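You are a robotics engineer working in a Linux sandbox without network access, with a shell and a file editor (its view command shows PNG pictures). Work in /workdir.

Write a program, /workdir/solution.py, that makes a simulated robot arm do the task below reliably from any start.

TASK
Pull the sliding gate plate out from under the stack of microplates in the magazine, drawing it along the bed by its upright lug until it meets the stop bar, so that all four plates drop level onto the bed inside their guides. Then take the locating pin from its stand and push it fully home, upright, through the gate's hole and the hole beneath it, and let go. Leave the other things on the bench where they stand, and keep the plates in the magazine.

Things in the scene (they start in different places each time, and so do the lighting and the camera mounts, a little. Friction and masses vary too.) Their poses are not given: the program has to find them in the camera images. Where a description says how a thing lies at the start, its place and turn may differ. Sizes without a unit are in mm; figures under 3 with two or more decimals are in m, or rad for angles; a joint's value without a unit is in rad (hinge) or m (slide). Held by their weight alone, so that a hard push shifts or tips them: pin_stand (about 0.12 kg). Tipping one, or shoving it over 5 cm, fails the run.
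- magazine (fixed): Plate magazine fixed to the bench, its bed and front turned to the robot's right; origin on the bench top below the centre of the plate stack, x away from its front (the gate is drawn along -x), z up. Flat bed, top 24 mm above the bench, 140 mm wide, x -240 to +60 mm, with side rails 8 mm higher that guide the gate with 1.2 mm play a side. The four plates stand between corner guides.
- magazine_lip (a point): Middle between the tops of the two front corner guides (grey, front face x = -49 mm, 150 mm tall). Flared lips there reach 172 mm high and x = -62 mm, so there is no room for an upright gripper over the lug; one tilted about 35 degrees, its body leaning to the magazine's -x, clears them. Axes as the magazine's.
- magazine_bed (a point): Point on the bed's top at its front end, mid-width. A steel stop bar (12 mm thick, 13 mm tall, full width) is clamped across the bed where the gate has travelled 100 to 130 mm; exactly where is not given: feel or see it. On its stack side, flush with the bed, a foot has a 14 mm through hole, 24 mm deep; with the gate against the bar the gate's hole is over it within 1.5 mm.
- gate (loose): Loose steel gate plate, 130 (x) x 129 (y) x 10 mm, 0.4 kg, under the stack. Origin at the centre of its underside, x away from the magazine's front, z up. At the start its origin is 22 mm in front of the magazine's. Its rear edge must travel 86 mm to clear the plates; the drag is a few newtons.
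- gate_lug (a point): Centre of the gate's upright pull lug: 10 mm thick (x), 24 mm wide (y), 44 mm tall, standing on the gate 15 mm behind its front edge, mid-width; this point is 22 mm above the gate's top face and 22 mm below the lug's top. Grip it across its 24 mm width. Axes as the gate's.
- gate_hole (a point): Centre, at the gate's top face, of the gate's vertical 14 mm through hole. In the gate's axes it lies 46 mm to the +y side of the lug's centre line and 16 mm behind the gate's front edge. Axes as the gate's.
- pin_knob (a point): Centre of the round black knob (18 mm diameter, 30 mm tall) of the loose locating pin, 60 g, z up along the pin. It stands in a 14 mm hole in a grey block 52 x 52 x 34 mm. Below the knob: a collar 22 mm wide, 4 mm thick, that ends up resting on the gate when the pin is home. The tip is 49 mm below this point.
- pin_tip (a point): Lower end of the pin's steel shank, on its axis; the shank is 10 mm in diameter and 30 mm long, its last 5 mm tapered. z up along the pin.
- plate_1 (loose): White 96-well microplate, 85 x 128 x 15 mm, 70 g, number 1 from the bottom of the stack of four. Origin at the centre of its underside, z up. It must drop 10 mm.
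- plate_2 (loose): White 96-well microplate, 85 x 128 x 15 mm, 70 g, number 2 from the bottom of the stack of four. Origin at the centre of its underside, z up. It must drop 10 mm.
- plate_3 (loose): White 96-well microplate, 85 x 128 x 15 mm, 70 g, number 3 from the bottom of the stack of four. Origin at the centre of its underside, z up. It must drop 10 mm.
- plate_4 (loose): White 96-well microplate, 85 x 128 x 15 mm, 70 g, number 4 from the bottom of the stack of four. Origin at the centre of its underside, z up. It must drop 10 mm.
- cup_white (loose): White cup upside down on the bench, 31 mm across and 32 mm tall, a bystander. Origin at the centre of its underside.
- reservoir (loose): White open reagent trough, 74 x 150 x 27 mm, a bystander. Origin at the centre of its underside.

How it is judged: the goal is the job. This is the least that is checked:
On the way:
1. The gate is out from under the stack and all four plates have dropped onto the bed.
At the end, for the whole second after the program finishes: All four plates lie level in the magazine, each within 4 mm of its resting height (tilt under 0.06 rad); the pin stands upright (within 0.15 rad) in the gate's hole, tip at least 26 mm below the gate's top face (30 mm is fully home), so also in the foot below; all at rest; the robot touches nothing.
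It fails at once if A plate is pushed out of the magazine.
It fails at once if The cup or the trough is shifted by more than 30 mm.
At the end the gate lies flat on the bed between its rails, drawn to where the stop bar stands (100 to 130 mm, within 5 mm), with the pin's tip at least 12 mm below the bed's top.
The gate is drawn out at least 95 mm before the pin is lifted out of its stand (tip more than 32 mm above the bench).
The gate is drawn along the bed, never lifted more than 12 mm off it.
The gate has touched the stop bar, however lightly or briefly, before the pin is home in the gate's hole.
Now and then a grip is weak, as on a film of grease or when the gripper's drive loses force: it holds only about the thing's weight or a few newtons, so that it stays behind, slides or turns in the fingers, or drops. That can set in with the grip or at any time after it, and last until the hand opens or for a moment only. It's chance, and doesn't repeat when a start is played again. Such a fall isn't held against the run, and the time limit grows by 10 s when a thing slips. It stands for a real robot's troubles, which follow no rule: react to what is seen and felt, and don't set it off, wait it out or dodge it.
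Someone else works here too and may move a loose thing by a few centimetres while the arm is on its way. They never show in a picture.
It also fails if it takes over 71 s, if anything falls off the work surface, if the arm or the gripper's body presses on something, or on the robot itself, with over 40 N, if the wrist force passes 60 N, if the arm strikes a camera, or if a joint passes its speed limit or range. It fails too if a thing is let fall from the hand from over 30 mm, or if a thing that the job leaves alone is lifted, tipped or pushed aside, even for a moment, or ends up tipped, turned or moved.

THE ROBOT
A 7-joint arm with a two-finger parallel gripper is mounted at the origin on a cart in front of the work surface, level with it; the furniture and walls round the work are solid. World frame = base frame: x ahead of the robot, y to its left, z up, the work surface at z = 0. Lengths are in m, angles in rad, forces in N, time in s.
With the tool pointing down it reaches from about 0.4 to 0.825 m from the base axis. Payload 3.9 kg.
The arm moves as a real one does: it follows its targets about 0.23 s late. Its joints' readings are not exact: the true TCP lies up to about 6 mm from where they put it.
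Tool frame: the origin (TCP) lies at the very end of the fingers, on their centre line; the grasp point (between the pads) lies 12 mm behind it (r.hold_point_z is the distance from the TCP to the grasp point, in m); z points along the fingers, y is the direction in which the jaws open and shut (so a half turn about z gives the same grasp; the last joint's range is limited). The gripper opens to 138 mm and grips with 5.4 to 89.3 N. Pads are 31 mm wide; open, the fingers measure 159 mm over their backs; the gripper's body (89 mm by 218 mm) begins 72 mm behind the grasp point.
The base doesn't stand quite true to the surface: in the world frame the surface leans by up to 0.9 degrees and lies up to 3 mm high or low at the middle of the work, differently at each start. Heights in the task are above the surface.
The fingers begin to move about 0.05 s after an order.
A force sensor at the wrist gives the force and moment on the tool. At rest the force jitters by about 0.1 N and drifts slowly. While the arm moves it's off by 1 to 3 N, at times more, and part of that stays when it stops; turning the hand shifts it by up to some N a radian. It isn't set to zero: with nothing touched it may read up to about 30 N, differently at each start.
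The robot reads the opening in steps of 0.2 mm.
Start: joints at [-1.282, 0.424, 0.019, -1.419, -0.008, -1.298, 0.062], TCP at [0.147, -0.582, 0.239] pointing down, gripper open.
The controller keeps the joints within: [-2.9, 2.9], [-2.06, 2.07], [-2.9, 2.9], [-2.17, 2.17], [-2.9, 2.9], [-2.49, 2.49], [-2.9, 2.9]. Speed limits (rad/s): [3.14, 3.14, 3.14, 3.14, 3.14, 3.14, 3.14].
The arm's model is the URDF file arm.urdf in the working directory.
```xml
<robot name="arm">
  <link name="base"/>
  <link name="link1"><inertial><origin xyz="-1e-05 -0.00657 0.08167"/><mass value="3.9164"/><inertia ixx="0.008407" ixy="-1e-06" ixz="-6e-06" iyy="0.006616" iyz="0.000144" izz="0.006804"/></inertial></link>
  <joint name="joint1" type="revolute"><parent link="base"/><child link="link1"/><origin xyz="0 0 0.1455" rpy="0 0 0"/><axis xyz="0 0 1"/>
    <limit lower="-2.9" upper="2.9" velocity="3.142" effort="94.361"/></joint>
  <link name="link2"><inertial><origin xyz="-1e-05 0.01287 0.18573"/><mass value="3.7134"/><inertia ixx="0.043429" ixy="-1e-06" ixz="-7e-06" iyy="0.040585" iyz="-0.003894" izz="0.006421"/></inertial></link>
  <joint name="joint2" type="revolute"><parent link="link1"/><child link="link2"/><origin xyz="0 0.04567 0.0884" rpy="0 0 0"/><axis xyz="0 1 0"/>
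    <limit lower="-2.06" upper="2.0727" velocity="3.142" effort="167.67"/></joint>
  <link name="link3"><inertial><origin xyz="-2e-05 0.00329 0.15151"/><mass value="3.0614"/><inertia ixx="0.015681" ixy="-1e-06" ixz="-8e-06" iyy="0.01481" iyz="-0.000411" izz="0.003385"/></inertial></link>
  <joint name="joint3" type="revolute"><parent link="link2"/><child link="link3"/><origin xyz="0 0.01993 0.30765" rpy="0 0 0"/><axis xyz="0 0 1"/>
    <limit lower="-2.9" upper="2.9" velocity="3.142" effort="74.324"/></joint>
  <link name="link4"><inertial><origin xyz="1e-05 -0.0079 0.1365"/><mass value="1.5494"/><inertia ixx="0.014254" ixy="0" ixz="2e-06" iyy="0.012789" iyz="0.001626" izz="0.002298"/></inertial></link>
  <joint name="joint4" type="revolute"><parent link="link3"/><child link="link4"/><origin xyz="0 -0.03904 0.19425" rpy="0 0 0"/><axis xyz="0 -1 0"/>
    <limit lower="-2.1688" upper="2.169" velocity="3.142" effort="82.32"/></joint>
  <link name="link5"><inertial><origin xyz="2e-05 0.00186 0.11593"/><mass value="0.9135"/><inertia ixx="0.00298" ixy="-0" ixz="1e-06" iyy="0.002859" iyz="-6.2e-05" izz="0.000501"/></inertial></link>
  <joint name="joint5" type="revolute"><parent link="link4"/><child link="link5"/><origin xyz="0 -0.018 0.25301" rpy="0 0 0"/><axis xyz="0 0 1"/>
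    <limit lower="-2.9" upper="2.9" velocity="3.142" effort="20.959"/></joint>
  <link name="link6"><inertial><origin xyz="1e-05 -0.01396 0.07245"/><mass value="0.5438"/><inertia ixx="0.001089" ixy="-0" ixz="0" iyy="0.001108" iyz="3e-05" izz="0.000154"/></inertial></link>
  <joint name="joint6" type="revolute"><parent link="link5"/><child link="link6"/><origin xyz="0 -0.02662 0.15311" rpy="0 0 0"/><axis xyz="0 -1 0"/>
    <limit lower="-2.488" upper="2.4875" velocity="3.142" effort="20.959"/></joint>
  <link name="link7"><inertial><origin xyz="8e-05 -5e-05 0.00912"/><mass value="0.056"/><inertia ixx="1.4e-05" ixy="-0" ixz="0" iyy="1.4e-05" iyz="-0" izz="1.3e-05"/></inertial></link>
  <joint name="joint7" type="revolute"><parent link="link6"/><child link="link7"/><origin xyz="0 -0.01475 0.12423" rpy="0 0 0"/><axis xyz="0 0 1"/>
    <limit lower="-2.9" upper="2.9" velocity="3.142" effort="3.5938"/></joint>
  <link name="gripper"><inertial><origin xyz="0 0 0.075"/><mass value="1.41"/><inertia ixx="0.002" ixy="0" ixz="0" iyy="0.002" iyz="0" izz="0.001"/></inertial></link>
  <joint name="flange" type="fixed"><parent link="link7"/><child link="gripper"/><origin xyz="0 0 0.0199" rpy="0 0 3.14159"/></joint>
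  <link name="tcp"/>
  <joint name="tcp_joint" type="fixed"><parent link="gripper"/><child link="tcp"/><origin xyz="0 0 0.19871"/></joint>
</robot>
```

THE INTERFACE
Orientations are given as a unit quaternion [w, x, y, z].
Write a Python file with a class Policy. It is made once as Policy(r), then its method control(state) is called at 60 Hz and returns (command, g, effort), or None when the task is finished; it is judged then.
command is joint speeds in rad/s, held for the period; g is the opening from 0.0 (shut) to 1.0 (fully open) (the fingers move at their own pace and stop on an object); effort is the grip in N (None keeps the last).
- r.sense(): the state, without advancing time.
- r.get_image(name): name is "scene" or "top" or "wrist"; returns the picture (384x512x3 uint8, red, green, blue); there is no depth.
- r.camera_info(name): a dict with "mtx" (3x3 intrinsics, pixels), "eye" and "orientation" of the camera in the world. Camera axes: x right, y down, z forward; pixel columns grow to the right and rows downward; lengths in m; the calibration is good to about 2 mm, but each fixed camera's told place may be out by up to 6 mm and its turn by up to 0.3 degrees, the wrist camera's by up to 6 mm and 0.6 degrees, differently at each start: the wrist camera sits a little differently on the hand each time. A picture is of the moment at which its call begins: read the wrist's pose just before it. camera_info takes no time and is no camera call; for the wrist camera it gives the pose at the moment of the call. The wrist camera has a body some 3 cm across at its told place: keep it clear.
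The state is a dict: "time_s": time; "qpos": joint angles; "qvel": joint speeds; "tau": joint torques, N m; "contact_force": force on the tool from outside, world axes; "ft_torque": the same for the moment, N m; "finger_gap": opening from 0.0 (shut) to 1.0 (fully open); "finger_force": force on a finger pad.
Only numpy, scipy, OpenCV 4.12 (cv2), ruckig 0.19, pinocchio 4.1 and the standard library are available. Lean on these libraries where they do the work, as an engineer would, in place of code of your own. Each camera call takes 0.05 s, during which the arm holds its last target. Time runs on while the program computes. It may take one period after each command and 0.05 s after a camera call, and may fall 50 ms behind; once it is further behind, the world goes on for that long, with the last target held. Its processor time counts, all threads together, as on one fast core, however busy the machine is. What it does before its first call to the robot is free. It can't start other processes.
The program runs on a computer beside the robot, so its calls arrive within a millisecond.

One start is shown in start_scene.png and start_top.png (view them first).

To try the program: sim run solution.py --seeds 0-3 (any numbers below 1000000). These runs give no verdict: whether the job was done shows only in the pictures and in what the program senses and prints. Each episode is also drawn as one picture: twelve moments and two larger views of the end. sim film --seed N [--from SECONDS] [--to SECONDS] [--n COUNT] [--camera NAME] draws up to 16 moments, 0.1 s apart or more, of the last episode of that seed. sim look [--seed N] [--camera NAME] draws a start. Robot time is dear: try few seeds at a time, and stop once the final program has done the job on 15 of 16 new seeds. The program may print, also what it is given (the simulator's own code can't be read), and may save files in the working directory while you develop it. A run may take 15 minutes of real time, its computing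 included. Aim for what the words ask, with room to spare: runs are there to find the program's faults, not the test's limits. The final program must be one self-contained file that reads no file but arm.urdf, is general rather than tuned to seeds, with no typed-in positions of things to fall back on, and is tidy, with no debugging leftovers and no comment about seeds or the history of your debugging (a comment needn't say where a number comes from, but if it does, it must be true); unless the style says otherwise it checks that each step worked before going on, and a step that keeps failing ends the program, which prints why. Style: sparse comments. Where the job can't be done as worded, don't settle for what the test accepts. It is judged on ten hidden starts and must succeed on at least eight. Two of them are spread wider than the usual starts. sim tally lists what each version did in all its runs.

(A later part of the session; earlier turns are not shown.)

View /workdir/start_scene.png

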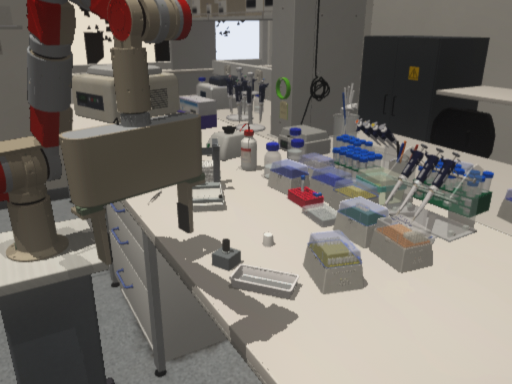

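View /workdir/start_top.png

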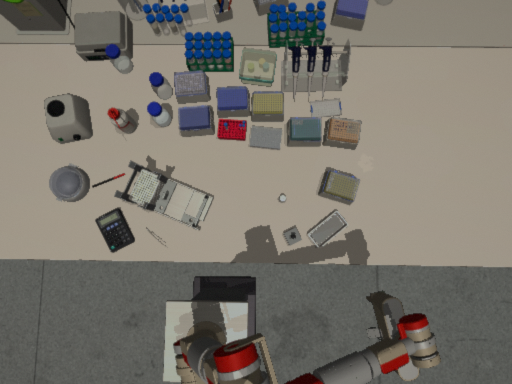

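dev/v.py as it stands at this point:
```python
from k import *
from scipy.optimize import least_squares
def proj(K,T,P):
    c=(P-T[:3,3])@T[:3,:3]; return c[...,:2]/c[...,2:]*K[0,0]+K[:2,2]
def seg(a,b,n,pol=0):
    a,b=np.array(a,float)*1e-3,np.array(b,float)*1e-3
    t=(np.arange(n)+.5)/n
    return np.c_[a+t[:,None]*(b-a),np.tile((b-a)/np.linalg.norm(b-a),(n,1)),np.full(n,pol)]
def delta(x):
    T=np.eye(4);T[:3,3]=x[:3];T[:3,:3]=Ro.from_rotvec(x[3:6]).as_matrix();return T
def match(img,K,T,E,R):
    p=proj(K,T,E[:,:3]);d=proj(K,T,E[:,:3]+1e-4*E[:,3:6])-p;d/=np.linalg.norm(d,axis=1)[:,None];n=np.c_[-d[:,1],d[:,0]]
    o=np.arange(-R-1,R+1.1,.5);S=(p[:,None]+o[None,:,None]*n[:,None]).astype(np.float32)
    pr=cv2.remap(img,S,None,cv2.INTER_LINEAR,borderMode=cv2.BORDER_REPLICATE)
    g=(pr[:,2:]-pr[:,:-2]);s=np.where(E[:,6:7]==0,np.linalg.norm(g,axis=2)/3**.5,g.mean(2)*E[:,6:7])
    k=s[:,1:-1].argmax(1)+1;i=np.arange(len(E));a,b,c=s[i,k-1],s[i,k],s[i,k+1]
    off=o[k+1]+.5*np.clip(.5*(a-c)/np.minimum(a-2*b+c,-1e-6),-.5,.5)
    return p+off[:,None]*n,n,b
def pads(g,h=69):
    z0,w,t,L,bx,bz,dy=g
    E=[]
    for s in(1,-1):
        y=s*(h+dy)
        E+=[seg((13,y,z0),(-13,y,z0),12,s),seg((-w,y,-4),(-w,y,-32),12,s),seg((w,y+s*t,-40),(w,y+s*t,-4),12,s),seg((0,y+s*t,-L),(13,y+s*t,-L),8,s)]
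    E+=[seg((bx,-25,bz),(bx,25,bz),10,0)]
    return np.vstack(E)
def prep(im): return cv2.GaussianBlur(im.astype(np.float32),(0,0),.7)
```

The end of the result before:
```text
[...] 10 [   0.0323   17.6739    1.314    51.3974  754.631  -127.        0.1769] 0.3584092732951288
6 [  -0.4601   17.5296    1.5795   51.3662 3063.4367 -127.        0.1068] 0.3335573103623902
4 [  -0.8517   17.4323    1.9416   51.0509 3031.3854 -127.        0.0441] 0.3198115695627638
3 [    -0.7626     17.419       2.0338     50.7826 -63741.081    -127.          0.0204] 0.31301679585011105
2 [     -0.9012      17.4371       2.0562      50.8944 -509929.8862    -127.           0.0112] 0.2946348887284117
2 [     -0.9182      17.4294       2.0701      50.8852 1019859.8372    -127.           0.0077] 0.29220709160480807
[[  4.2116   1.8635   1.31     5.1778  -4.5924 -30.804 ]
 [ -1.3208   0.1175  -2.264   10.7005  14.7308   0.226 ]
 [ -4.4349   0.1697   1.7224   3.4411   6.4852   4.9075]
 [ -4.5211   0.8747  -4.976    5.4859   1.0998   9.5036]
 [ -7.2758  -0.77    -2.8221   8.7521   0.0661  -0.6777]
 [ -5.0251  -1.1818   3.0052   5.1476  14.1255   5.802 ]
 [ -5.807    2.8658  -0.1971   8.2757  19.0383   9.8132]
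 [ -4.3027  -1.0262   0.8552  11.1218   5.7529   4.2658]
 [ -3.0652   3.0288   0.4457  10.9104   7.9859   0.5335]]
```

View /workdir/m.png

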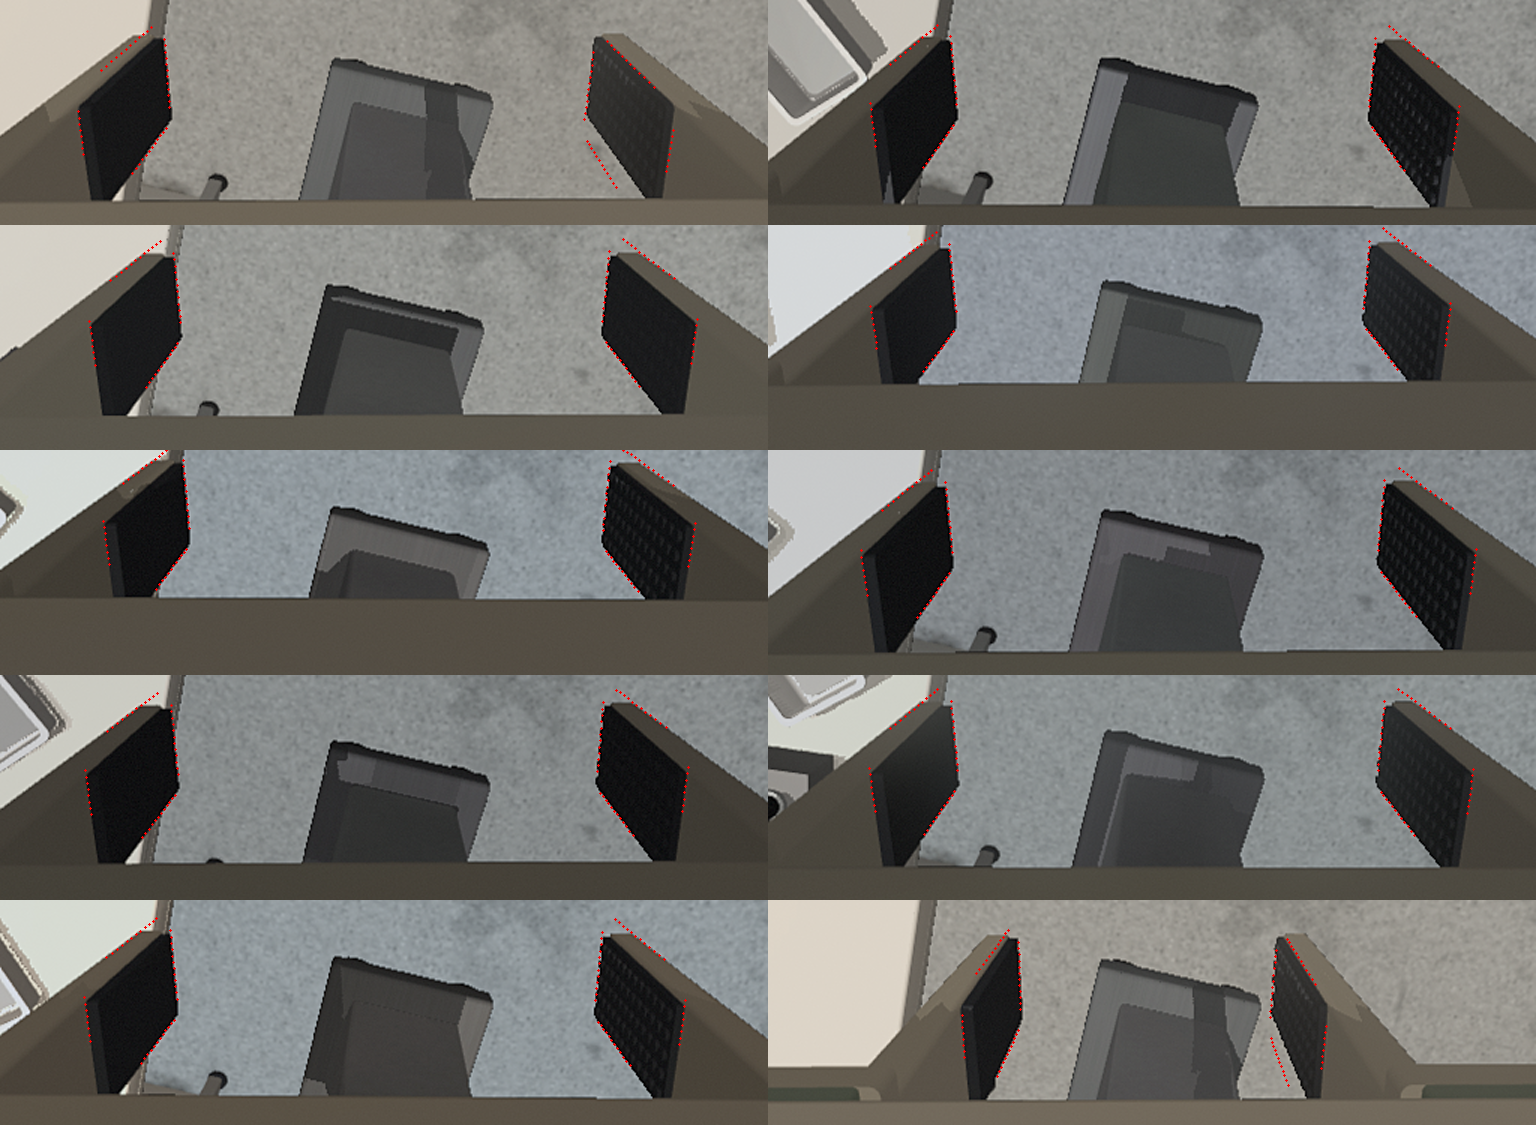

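```bash
cd /workdir/dev; cat > c1.py <<'E'
from v import *
import itertools
def pads(g,h=69):
    z0,w0,w1,t,L=g
    E=[]
    for s in(1,-1):
        y=s*h
        E+=[seg((11,y,z0),(-11,y,z0),12,s),seg((-w0,y,-4),(-w0-(w1-w0)*26/40,y,-30),12,s),seg((w1,y+s*t,-44),(w0,y+s*t,-4),12,s),seg((2,y+s*t,-L),(14,y+s*t,-L),8,s)]
    return np.vstack(E)
D=[]
T0=np.eye(4);T0[:3,3]=[.0758,-.0012,-.1781];T0[:3,:3]=Ro.from_euler('xyz',[-14.8,0,90],degrees=True).as_matrix()
for f in sorted(glob.glob('s0_*')):
    d=pickle.load(open(f,'rb'));K=d['wrist_i']['mtx'];D.append((d['wrist'],69,len(D)))
log,sh=pickle.load(open('p1.pkl','rb'))
for s in sh[1:3]: D.append((s[3],69*s[1]['finger_gap'],0))
g=np.array([0,13.5,15.5,3,50]);X=np.zeros((9,6))
def cp(x):
    T=T0.copy();T[:3,3]+=x[:3];T[:3,:3]=Ro.from_rotvec(x[3:]).as_matrix()@T[:3,:3];return T
for im,h,i in D[:9]:
    best=-1;L=np.log(prep(im)+10);E=pads(g)
    for x in itertools.product(np.arange(-8,8.1,1)*1e-3,np.arange(-8,8.1,1)*1e-3,np.arange(-6,6.1,2)*1e-3):
        s=np.clip(match(L,K,cp(np.r_[x,0,0,0]),E,1)[2],0,.2).mean()
        if s>best: best=s;X[i,:3]=x
for R in(4,3,3,2,2):
    M=[match(prep(im),K,cp(X[i]),pads(g,h),R) for im,h,i in D]
    def f(p):
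        g=p[:5];X=p[5:].reshape(-1,6)*1e-3;r=[]
        for (im,h,i),(q,n,b) in zip(D,M):
            r.append(((proj(K,cp(X[i]),pads(g,h)[:,:3])-q)*n).sum(1)*(b>2))
        return np.r_[np.concatenate(r),(X/[.003,.003,.003,.004,.004,.004]).ravel()*.7]
    r=least_squares(f,np.r_[g,X.ravel()*1e3],loss='soft_l1',f_scale=.5);g=r.x[:5];X=r.x[5:].reshape(-1,6)*1e-3
    print(R,g,np.median(abs(r.fun)))
print(X*1e3,X.mean(0)*1e3)
I=[]
for im,h,i in D[:10]:
    im=cv2.resize(im[200:350,:,::-1],None,fx=1.5,fy=1.5,interpolation=cv2.INTER_CUBIC)
    for p in proj(K,cp(X[i]),pads(g,h)[:,:3]): cv2.circle(im,(int((p[0]+.5)*1.5),int((p[1]+.5-200)*1.5)),1,(0,0,255),-1)
    I.append(im)
cv2.imwrite('../m.png',np.vstack([np.hstack(I[i:i+2]) for i in range(0,10,2)]))
pickle.dump(cp(X[0]),open('he1.pkl','wb'))
E
python3 c1.py
```

View /workdir/m.png

```text
4 [-1.7566 14.0289 14.0868  2.7961 50.4664] 0.2634004329403222
3 [-1.5101 14.0871 14.0885  2.798  50.0793] 0.25320430012320505
3 [-1.5037 14.0758 14.1047  2.8005 50.0635] 0.2572971521166466
2 [-1.4985 14.0812 14.1038  2.795  50.065 ] 0.25689718632415937
2 [-1.5074 14.0808 14.1069  2.7956 50.0703] 0.2548508704950539
[[ 2.4072  4.0127  0.0351  1.5426  1.0552  5.8712]
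 [ 4.6217  0.2979 -1.6449 11.988  -0.1753 -0.279 ]
 [-0.1197  0.0746  1.7061  3.3095  0.403   4.07  ]
 [-1.0221  0.7359 -5.4414  4.9831  0.3988  8.8086]
 [-3.9623 -0.9592 -3.2318  7.9131 -0.6678 -1.2057]
 [ 0.3586 -1.3447  3.5106  4.1344  1.1684  6.1156]
 [ 0.2436  3.3783  0.5728 10.5697  1.8016 10.2591]
 [ 0.3051 -1.271   0.9141  9.8748 -1.7699  4.0493]
 [ 1.5497  3.3022  0.5111 12.7572  0.8196 -0.4247]] [ 0.4869  0.9141 -0.3409  7.4525  0.3371  4.1405]
```

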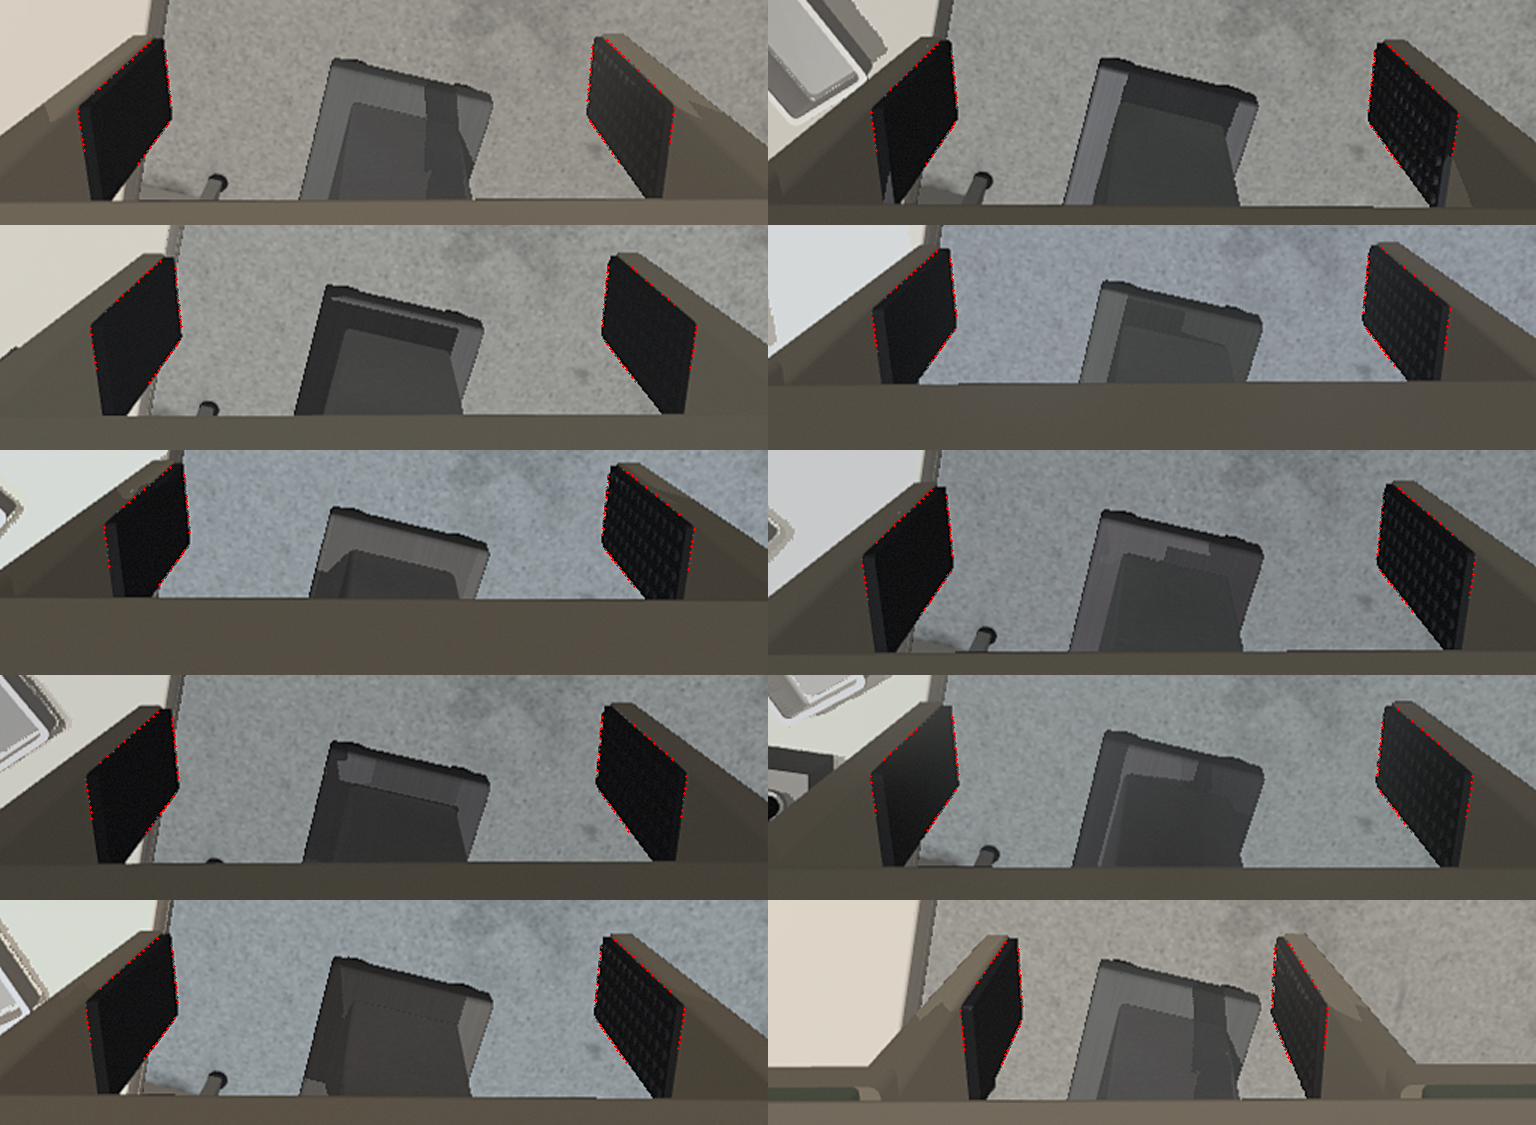

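```bash
cd /workdir/dev; cat > c2.py <<'E'
from v import *
import itertools
log,sh=pickle.load(open('p1.pkl','rb'));H=pickle.load(open('he1.pkl','rb'))
W=[s for s in sh if s[0]=='wrist'];K=W[0][2]['mtx']
def circ(c,r,n,pol=0):
    a=np.arange(n)*2*np.pi/n
    return np.c_[(np.array(c)+r*np.c_[np.cos(a),np.sin(a),0*a])*1e-3,-np.sin(a),np.cos(a),0*a,0*a+pol]
def rect(x0,x1,y0,y1,z,n,m): return np.vstack([seg((x0,y0+1,z),(x0,y1-1,z),m),seg((x1,y0+1,z),(x1,y1-1,z),m),seg((x0+1,y0,z),(x1-1,y0,z),n),seg((x0+1,y1,z),(x1-1,y1,z),n)])
E=np.vstack([seg((-87,-62,34),(-87,62,34),30),circ((-71,46,34),7,20),rect(-77,-67,-12,12,78,5,10),seg((-85,64.5,34),(-55,64.5,34),10),seg((-85,-64.5,34),(-55,-64.5,34),10),seg((-190,70,32),(-55,70,32),20),seg((-190,-70,32),(-55,-70,32),20)])
def M(x):
    T=np.eye(4);T[:3,3]=x[:3];T[:3,:3]=Ro.from_euler('z',x[3]).as_matrix();return T
I=[];J=[]
for i in(7,8,9,10,11,12):
    C=fk(W[i][1]['qpos'])@H;im=W[i][3];P=prep(im);L=np.log(P+10);best=-1
    for x in itertools.product(np.arange(-14,14.1,2)*1e-3+.539,np.arange(-14,14.1,2)*1e-3+.239,[-.004,.004],np.radians([80,81,82,83,84])):
        s=np.clip(match(L,K,np.linalg.inv(M(x))@C,E,1)[2],0,.08).mean()
        if s>best:best=s;X=np.array(x)
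    for R in(3,2,2,1.5):
        q,n,b=match(P,K,np.linalg.inv(M(X))@C,E,R)
        r=least_squares(lambda x:((proj(K,np.linalg.inv(M(x))@C,E[:,:3])-q)*n).sum(1),X,loss='cauchy',f_scale=.5);X=r.x
    print(i,X,np.degrees(X[3]),np.median(abs(r.fun)),(M(X)@[-.071,.046,.034,1])[:3]*1e3)
    T=np.linalg.inv(M(X))@C
    o=cv2.resize(im[...,::-1],None,fx=3,fy=3,interpolation=cv2.INTER_CUBIC)
    for p in proj(K,T,E[:,:3]): cv2.circle(o,tuple(int(v) for v in (p+.5)*3),1,(0,0,255),-1)
    c=(proj(K,T,np.array([-.11,0,.034]))*3).astype(int).clip(300,[1236,852]);J.append(o[c[1]-300:c[1]+300,c[0]-300:c[0]+300])
    gx,gy=np.meshgrid(np.arange(-260,100,.4),np.arange(90,-90,-.4));o=cv2.remap(im[...,::-1],proj(K,T,np.dstack([gx,gy,0*gx+32])*1e-3).astype(np.float32),None,cv2.INTER_CUBIC)
    for x in range(-250,100,50): cv2.putText(o,str(x),(int((x+260)/.4),12),0,.4,(0,0,255));cv2.line(o,(int((x+260)/.4),0),(int((x+260)/.4),40),(0,0,255))
    I.append(o);pickle.dump(T,open(f'T{i}.pkl','wb'))
cv2.imwrite('../m.png',np.vstack([np.hstack(I[i:i+2]) for i in (0,2,4)]))
cv2.imwrite('../m2.png',np.vstack([np.hstack(J[i:i+3]) for i in (0,3)]))
E
python3 c2.py
```

View /workdir/m.png

View /workdir/m2.png

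```text
7 [0.5381 0.2319 0.0029 1.4243] 81.60912305277147 0.3669168088731959 [482.2077 168.3862  36.8899]
8 [0.5361 0.2299 0.0003 1.4238] 81.57718068982444 0.6626618979712819 [480.2421 166.3698  34.2586]
9 [ 0.536   0.2305 -0.0019  1.4253] 81.66558915325182 0.5288126788471708 [480.2381 166.9077  32.0959]
10 [ 0.5363  0.2309 -0.0032  1.4208] 81.40418296442009 0.4586697744907146 [480.1848 167.6185  30.8428]
11 [0.5381 0.2308 0.0021 1.4224] 81.49470262744538 0.43174742484521633 [482.0615 167.3793  36.092 ]
12 [ 0.5379  0.2312 -0.0021  1.4232] 81.54088134933676 0.3605824890955579 [481.947  167.7727  31.8965]
```

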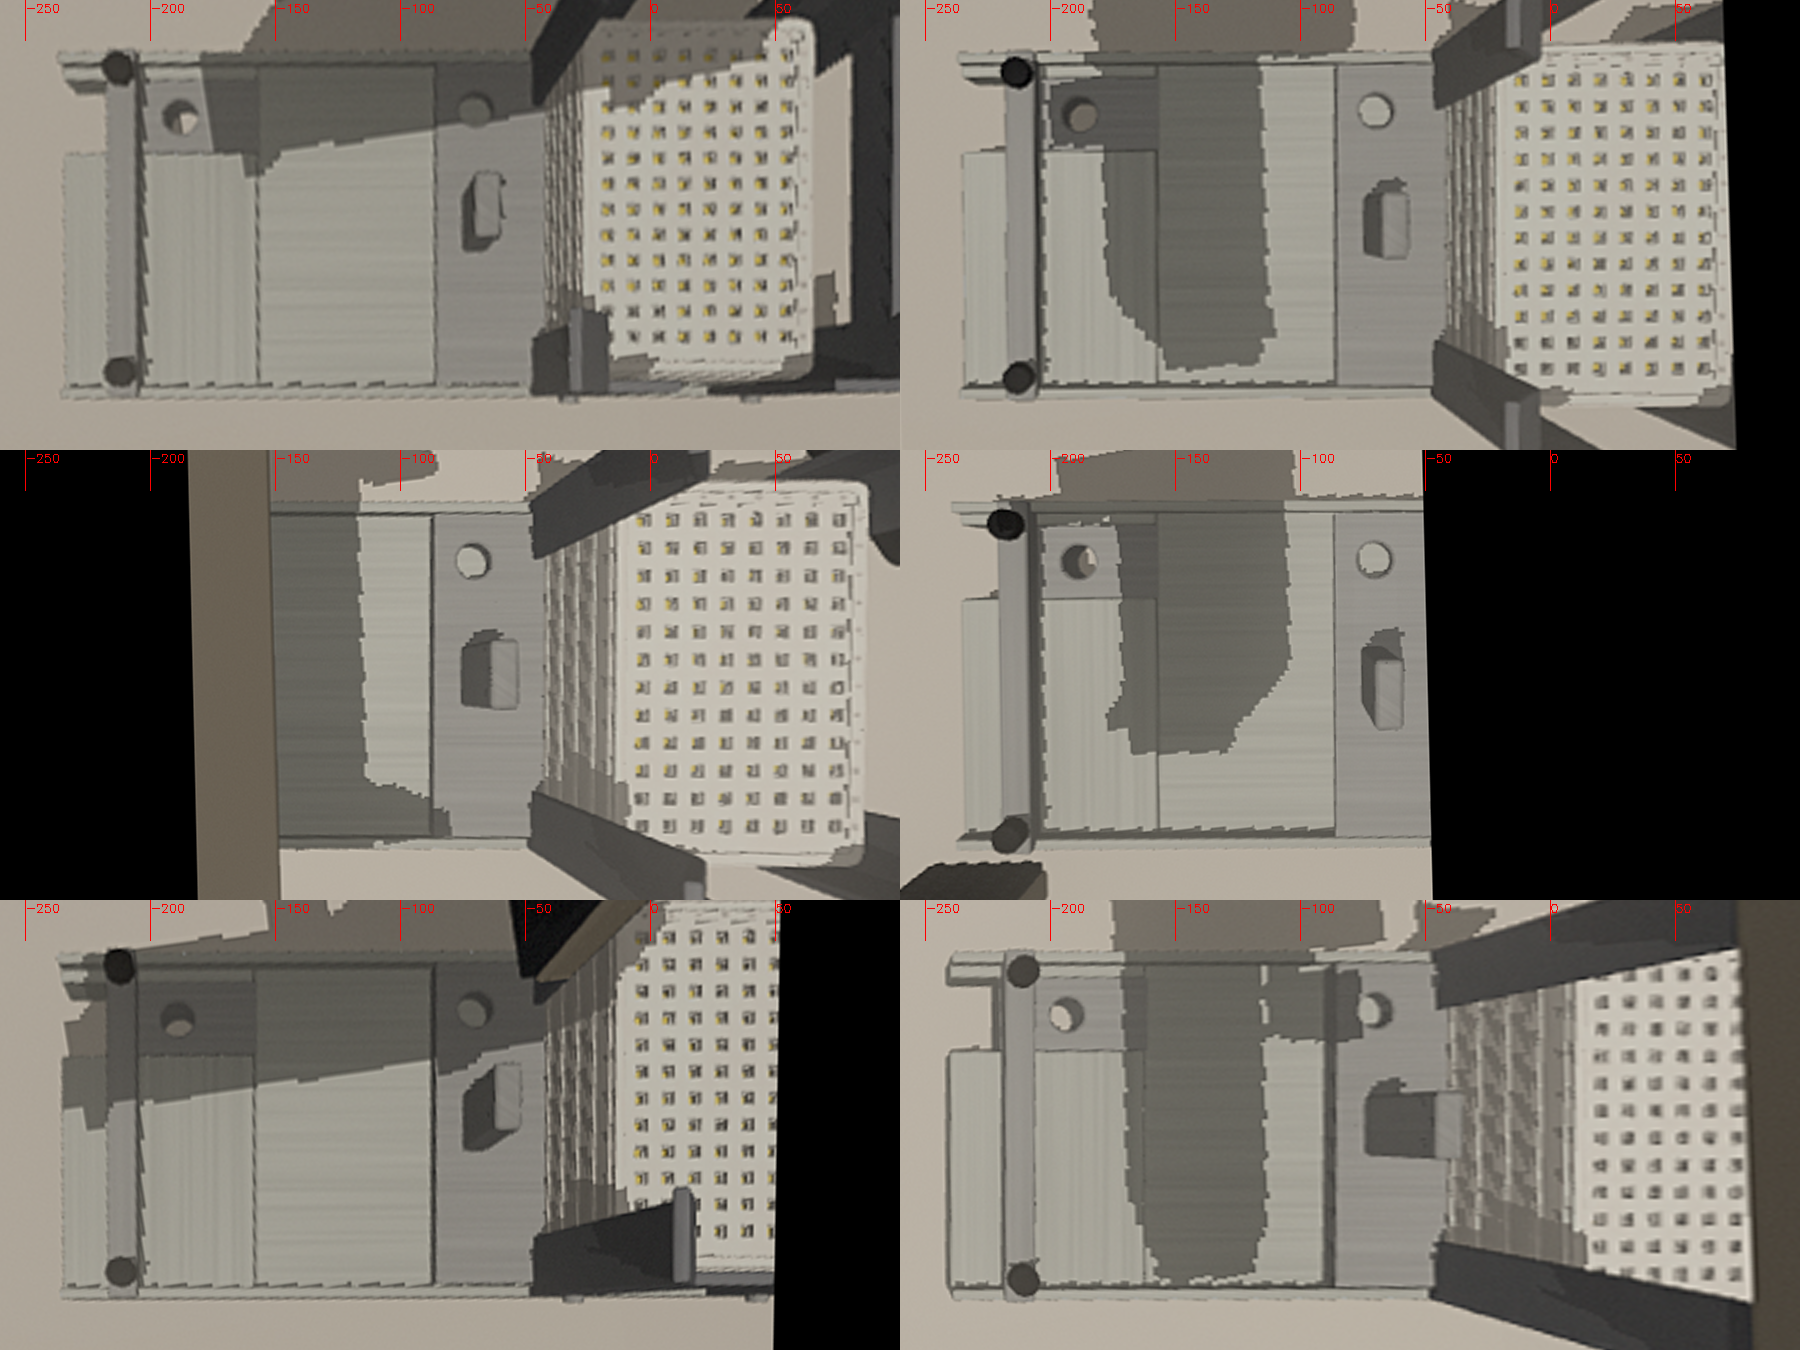

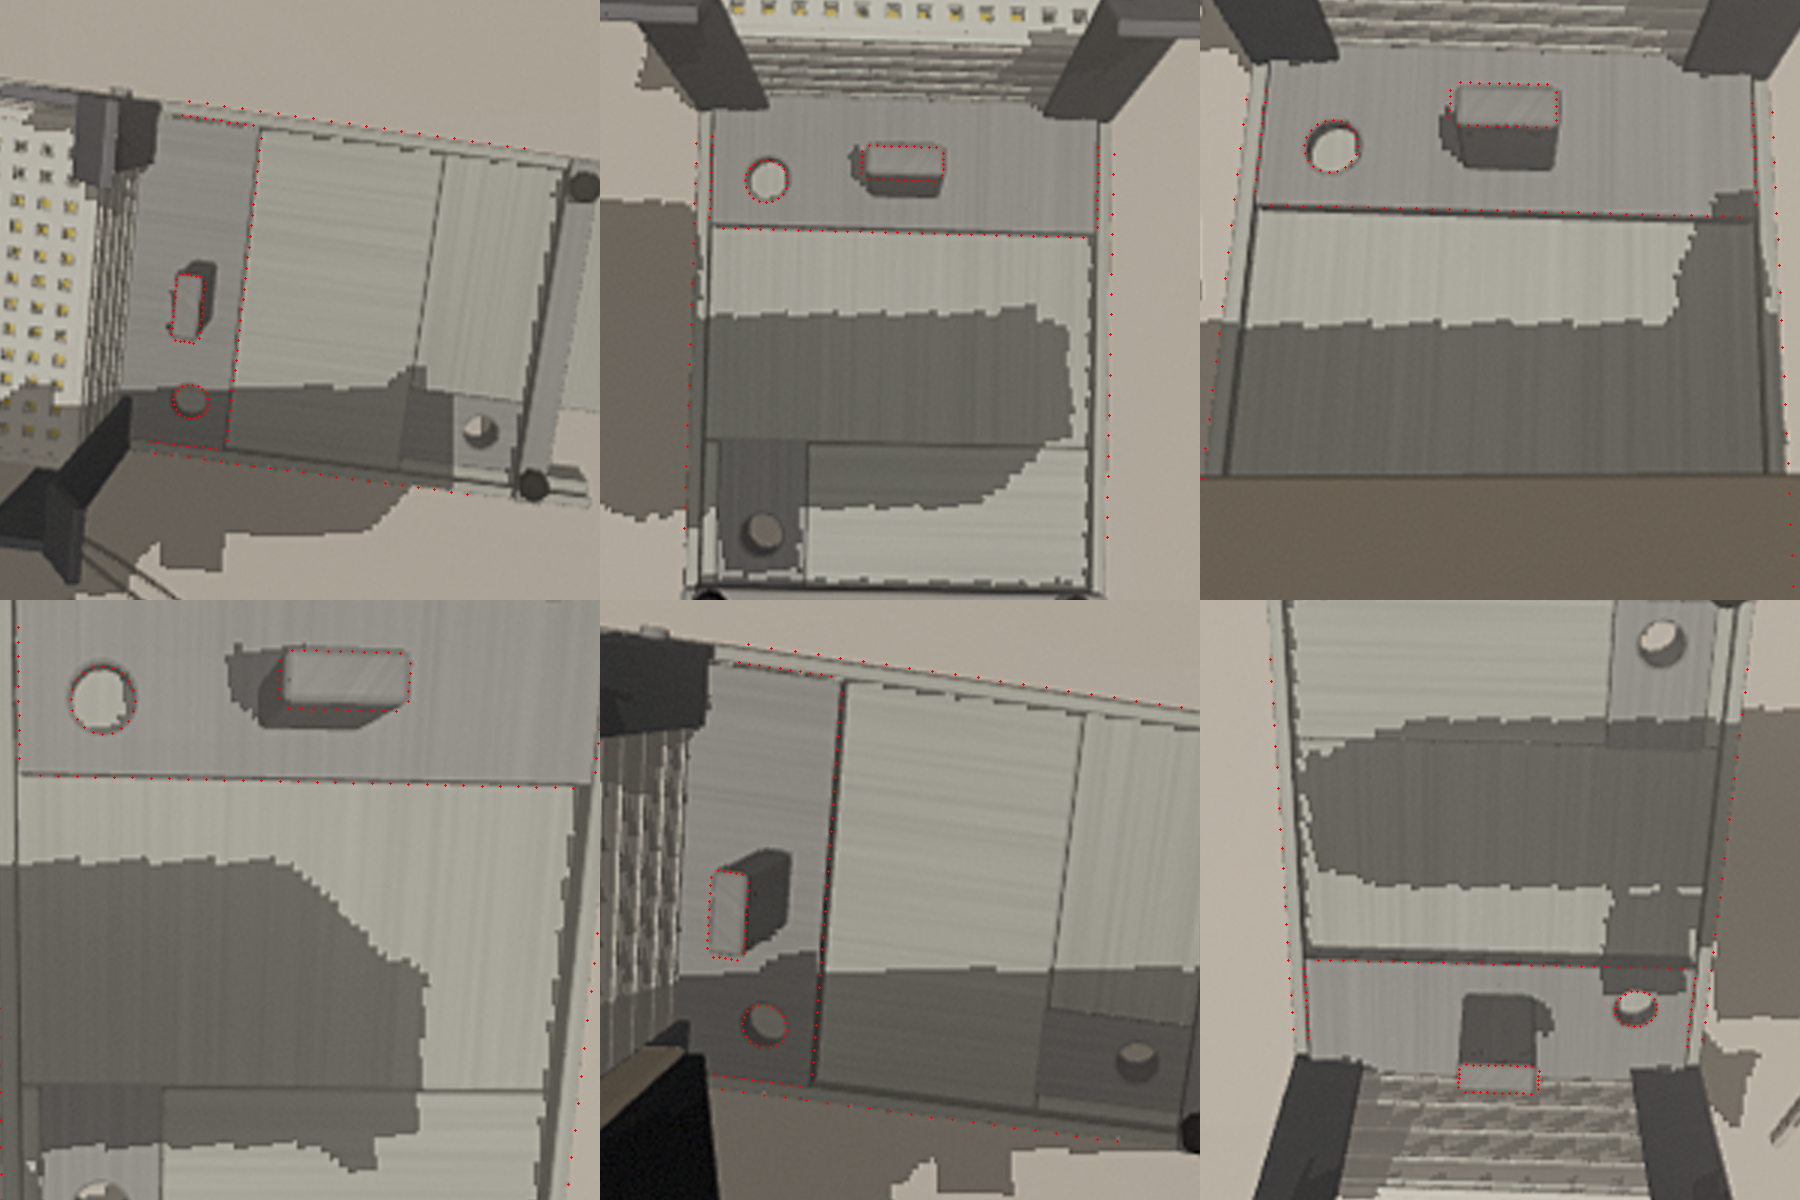

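```bash
cd /workdir/dev; cat > c3.py <<'E'
from v import *
log,sh=pickle.load(open('p1.pkl','rb'));H=pickle.load(open('he1.pkl','rb'))
W=[s for s in sh if s[0]=='wrist'];K=W[0][2]['mtx']
def circ(c,r,n,pol=0):
    a=np.arange(n)*2*np.pi/n
    return np.c_[(np.array(c)+r*np.c_[np.cos(a),np.sin(a),0*a])*1e-3,-np.sin(a),np.cos(a),0*a,0*a+pol]
def cyl(x,y,z0,z1,r,n,eye):
    E=circ((x,y,z1),r,n,1);out=np.c_[E[:,4],-E[:,3]]
    E[out@(eye[:2]-np.array([x,y])*1e-3)>0,2]=z0*1e-3;return E
def rect(x0,x1,y0,y1,z,n,m): return np.vstack([seg((x0,y0+1,z),(x0,y1-1,z),m),seg((x1,y0+1,z),(x1,y1-1,z),m),seg((x0+1,y0,z),(x1-1,y0,z),n),seg((x0+1,y1,z),(x1-1,y1,z),n)])
names='s sy sz sr sx rail lw lt hr fr gw gx seam'.split()
g=np.array([118,62,45,6,6,70,12,5,7,7,64.5,-49,-160.])
def model(g,eye):
    s,sy,sz,sr,sx,rail,lw,lt,hr,fr,gw,gx,seam=g;b=-87-s
    return np.vstack([seg((-87,-62,34),(-87,62,34),30),circ((-71,46,34),hr,20),rect(-72-lt,-72+lt,-lw,lw,78,5,10),seg((-85,gw,34),(-55,gw,34),10),seg((-85,-gw,34),(-55,-gw,34),10),seg((-190,rail,32),(-55,rail,32),20),seg((-190,-rail,32),(-55,-rail,32),20),
     cyl(b-sx,sy,37,sz,sr,16,eye),cyl(b-sx,-sy,37,sz,sr,16,eye),circ((b+16,46,24),fr,16),seg((b,-50,37),(b,50,37),15),seg((b-12,-50,37),(b-12,50,37),15),seg((gx,50,35),(gx,64,35),5),seg((gx,-50,35),(gx,-64,35),5),seg((seam,-60,24),(seam,20,24),10)])
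def M(x): return delta(np.r_[x[:3],0,0,0])@delta(np.r_[0,0,0,0,0,x[3]])@delta(np.r_[0,0,0,x[4],x[5],0])
ids=(7,8,9,10,11,12)
p=np.r_[g,.537,.2308,0,1.423,0,0,np.zeros(36)];N=len(g)
def cams(p): return [np.linalg.inv(M(p[N:N+6]))@fk(W[i][1]['qpos'])@delta(p[N+6+6*k:N+12+6*k]*1e-3)@H for k,i in enumerate(ids)]
for R in(4,3,3,2,2,1.5,1.5):
    C0=cams(p);Ms=[match(prep(W[i][3]),K,T,model(p[:N],T[:3,3]),R) for i,T in zip(ids,C0)]
    def f(p):
        return np.r_[np.concatenate([((proj(K,T,model(p[:N],T0[:3,3])[:,:3])-q)*n).sum(1)*(b>3)*(q[:,1]<325)*(q[:,1]>3) for T,T0,(q,n,b) in zip(cams(p),C0,Ms)]),p[N+6:]/np.tile([1,1,1,2,2,2],6)*.6]
    r=least_squares(f,p,loss='soft_l1',f_scale=.4,x_scale='jac',max_nfev=15);p=r.x
    print(dict(zip(names,p[:N].round(2))),p[N:N+6])
print(p[N+6:].reshape(-1,6))
J=[];I=[]
for i,T in zip(ids,cams(p)):
    im=W[i][3];o=cv2.resize(im[...,::-1],None,fx=3,fy=3,interpolation=cv2.INTER_CUBIC)
    for q in proj(K,T,model(p[:N],T[:3,3])[:,:3]): cv2.circle(o,tuple(int(v) for v in (q+.5)*3),1,(0,0,255),-1)
    c=(proj(K,T,np.array([-.14,0,.034]))*3).astype(int).clip(320,[1216,832]);J.append(o[c[1]-320:c[1]+320,c[0]-320:c[0]+320])
    gx,gy=np.meshgrid(np.arange(-60,60,.3),np.arange(80,-80,-.3));o=cv2.remap(im[...,::-1],proj(K,T,np.dstack([gx,gy,0*gx+93])*1e-3).astype(np.float32),None,cv2.INTER_CUBIC)
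    for x in np.arange(8)*9-31.5:
        for y in np.arange(12)*9-49.5: cv2.circle(o,(int((x+60)/.3),int((80-y)/.3)),1,(0,0,255),-1)
    I.append(o)
cv2.imwrite('../m2.png',np.vstack([np.hstack(J[i:i+3]) for i in (0,3)]))
cv2.imwrite('../m.png',np.hstack([I[0],I[1],I[2],I[5]]))
E
python3 c3.py | sed 's/np.float64//g'
```

View /workdir/m.png

View /workdir/m2.png

```text
{'s': (118.64), 'sy': (59.54), 'sz': (45.18), 'sr': (5.55), 'sx': (6.05), 'rail': (68.52), 'lw': (11.93), 'lt': (4.96), 'hr': (5.8), 'fr': (6.72), 'gw': (65.35), 'gx': (-47.13), 'seam': (-159.07)} [ 0.5357  0.2293 -0.0056  1.4251  0.012   0.0323]
{'s': (118.73), 'sy': (59.4), 'sz': (45.37), 'sr': (5.71), 'sx': (6.21), 'rail': (67.93), 'lw': (11.97), 'lt': (4.88), 'hr': (5.64), 'fr': (6.79), 'gw': (65.4), 'gx': (-46.64), 'seam': (-159.07)} [ 0.5355  0.2292 -0.0067  1.4263  0.0158  0.0377]
{'s': (118.48), 'sy': (59.3), 'sz': (45.73), 'sr': (5.68), 'sx': (6.2), 'rail': (65.95), 'lw': (11.94), 'lt': (4.9), 'hr': (5.55), 'fr': (6.76), 'gw': (65.63), 'gx': (-46.56), 'seam': (-158.89)} [ 0.5357  0.2292 -0.0059  1.4262  0.019   0.035 ]
{'s': (118.46), 'sy': (59.23), 'sz': (45.95), 'sr': (5.63), 'sx': (6.11), 'rail': (65.59), 'lw': (11.84), 'lt': (4.88), 'hr': (5.53), 'fr': (6.8), 'gw': (65.64), 'gx': (-46.48), 'seam': (-158.82)} [ 0.5357  0.2289 -0.006   1.4256  0.0209  0.037 ]
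{'s': (118.59), 'sy': (59.28), 'sz': (45.92), 'sr': (5.63), 'sx': (6.09), 'rail': (65.46), 'lw': (11.95), 'lt': (4.88), 'hr': (5.53), 'fr': (6.81), 'gw': (65.64), 'gx': (-46.59), 'seam': (-158.87)} [ 0.5357  0.2291 -0.0057  1.4258  0.0185  0.035 ]
{'s': (118.48), 'sy': (59.19), 'sz': (46.12), 'sr': (5.58), 'sx': (6.03), 'rail': (65.45), 'lw': (11.88), 'lt': (4.89), 'hr': (5.51), 'fr': (6.84), 'gw': (65.6), 'gx': (-46.56), 'seam': (-158.81)} [ 0.5358  0.2289 -0.0056  1.4257  0.0186  0.0366]
{'s': (118.52), 'sy': (59.21), 'sz': (46.05), 'sr': (5.59), 'sx': (6.02), 'rail': (65.48), 'lw': (11.83), 'lt': (4.88), 'hr': (5.52), 'fr': (6.85), 'gw': (65.61), 'gx': (-46.55), 'seam': (-158.84)} [ 0.5357  0.2289 -0.0057  1.4257  0.0197  0.0364]
[[ -0.3423   1.9985   0.4478  -0.7893  -1.5597   1.5345]
 [ -0.262    0.0992  -0.0142  -0.9157   0.9544  -1.0439]
 [  0.4098   0.1401   0.3806  -0.2412   6.2974  -0.4943]
 [  0.412    1.0853  -1.3168  -0.7272 -12.1709  -0.7354]
 [ -0.0772   0.8892  -0.0373  -0.5261  -3.0186   2.4744]
 [ -1.1408   1.0604   0.2666  -0.318   -0.2424  -0.829 ]]
```

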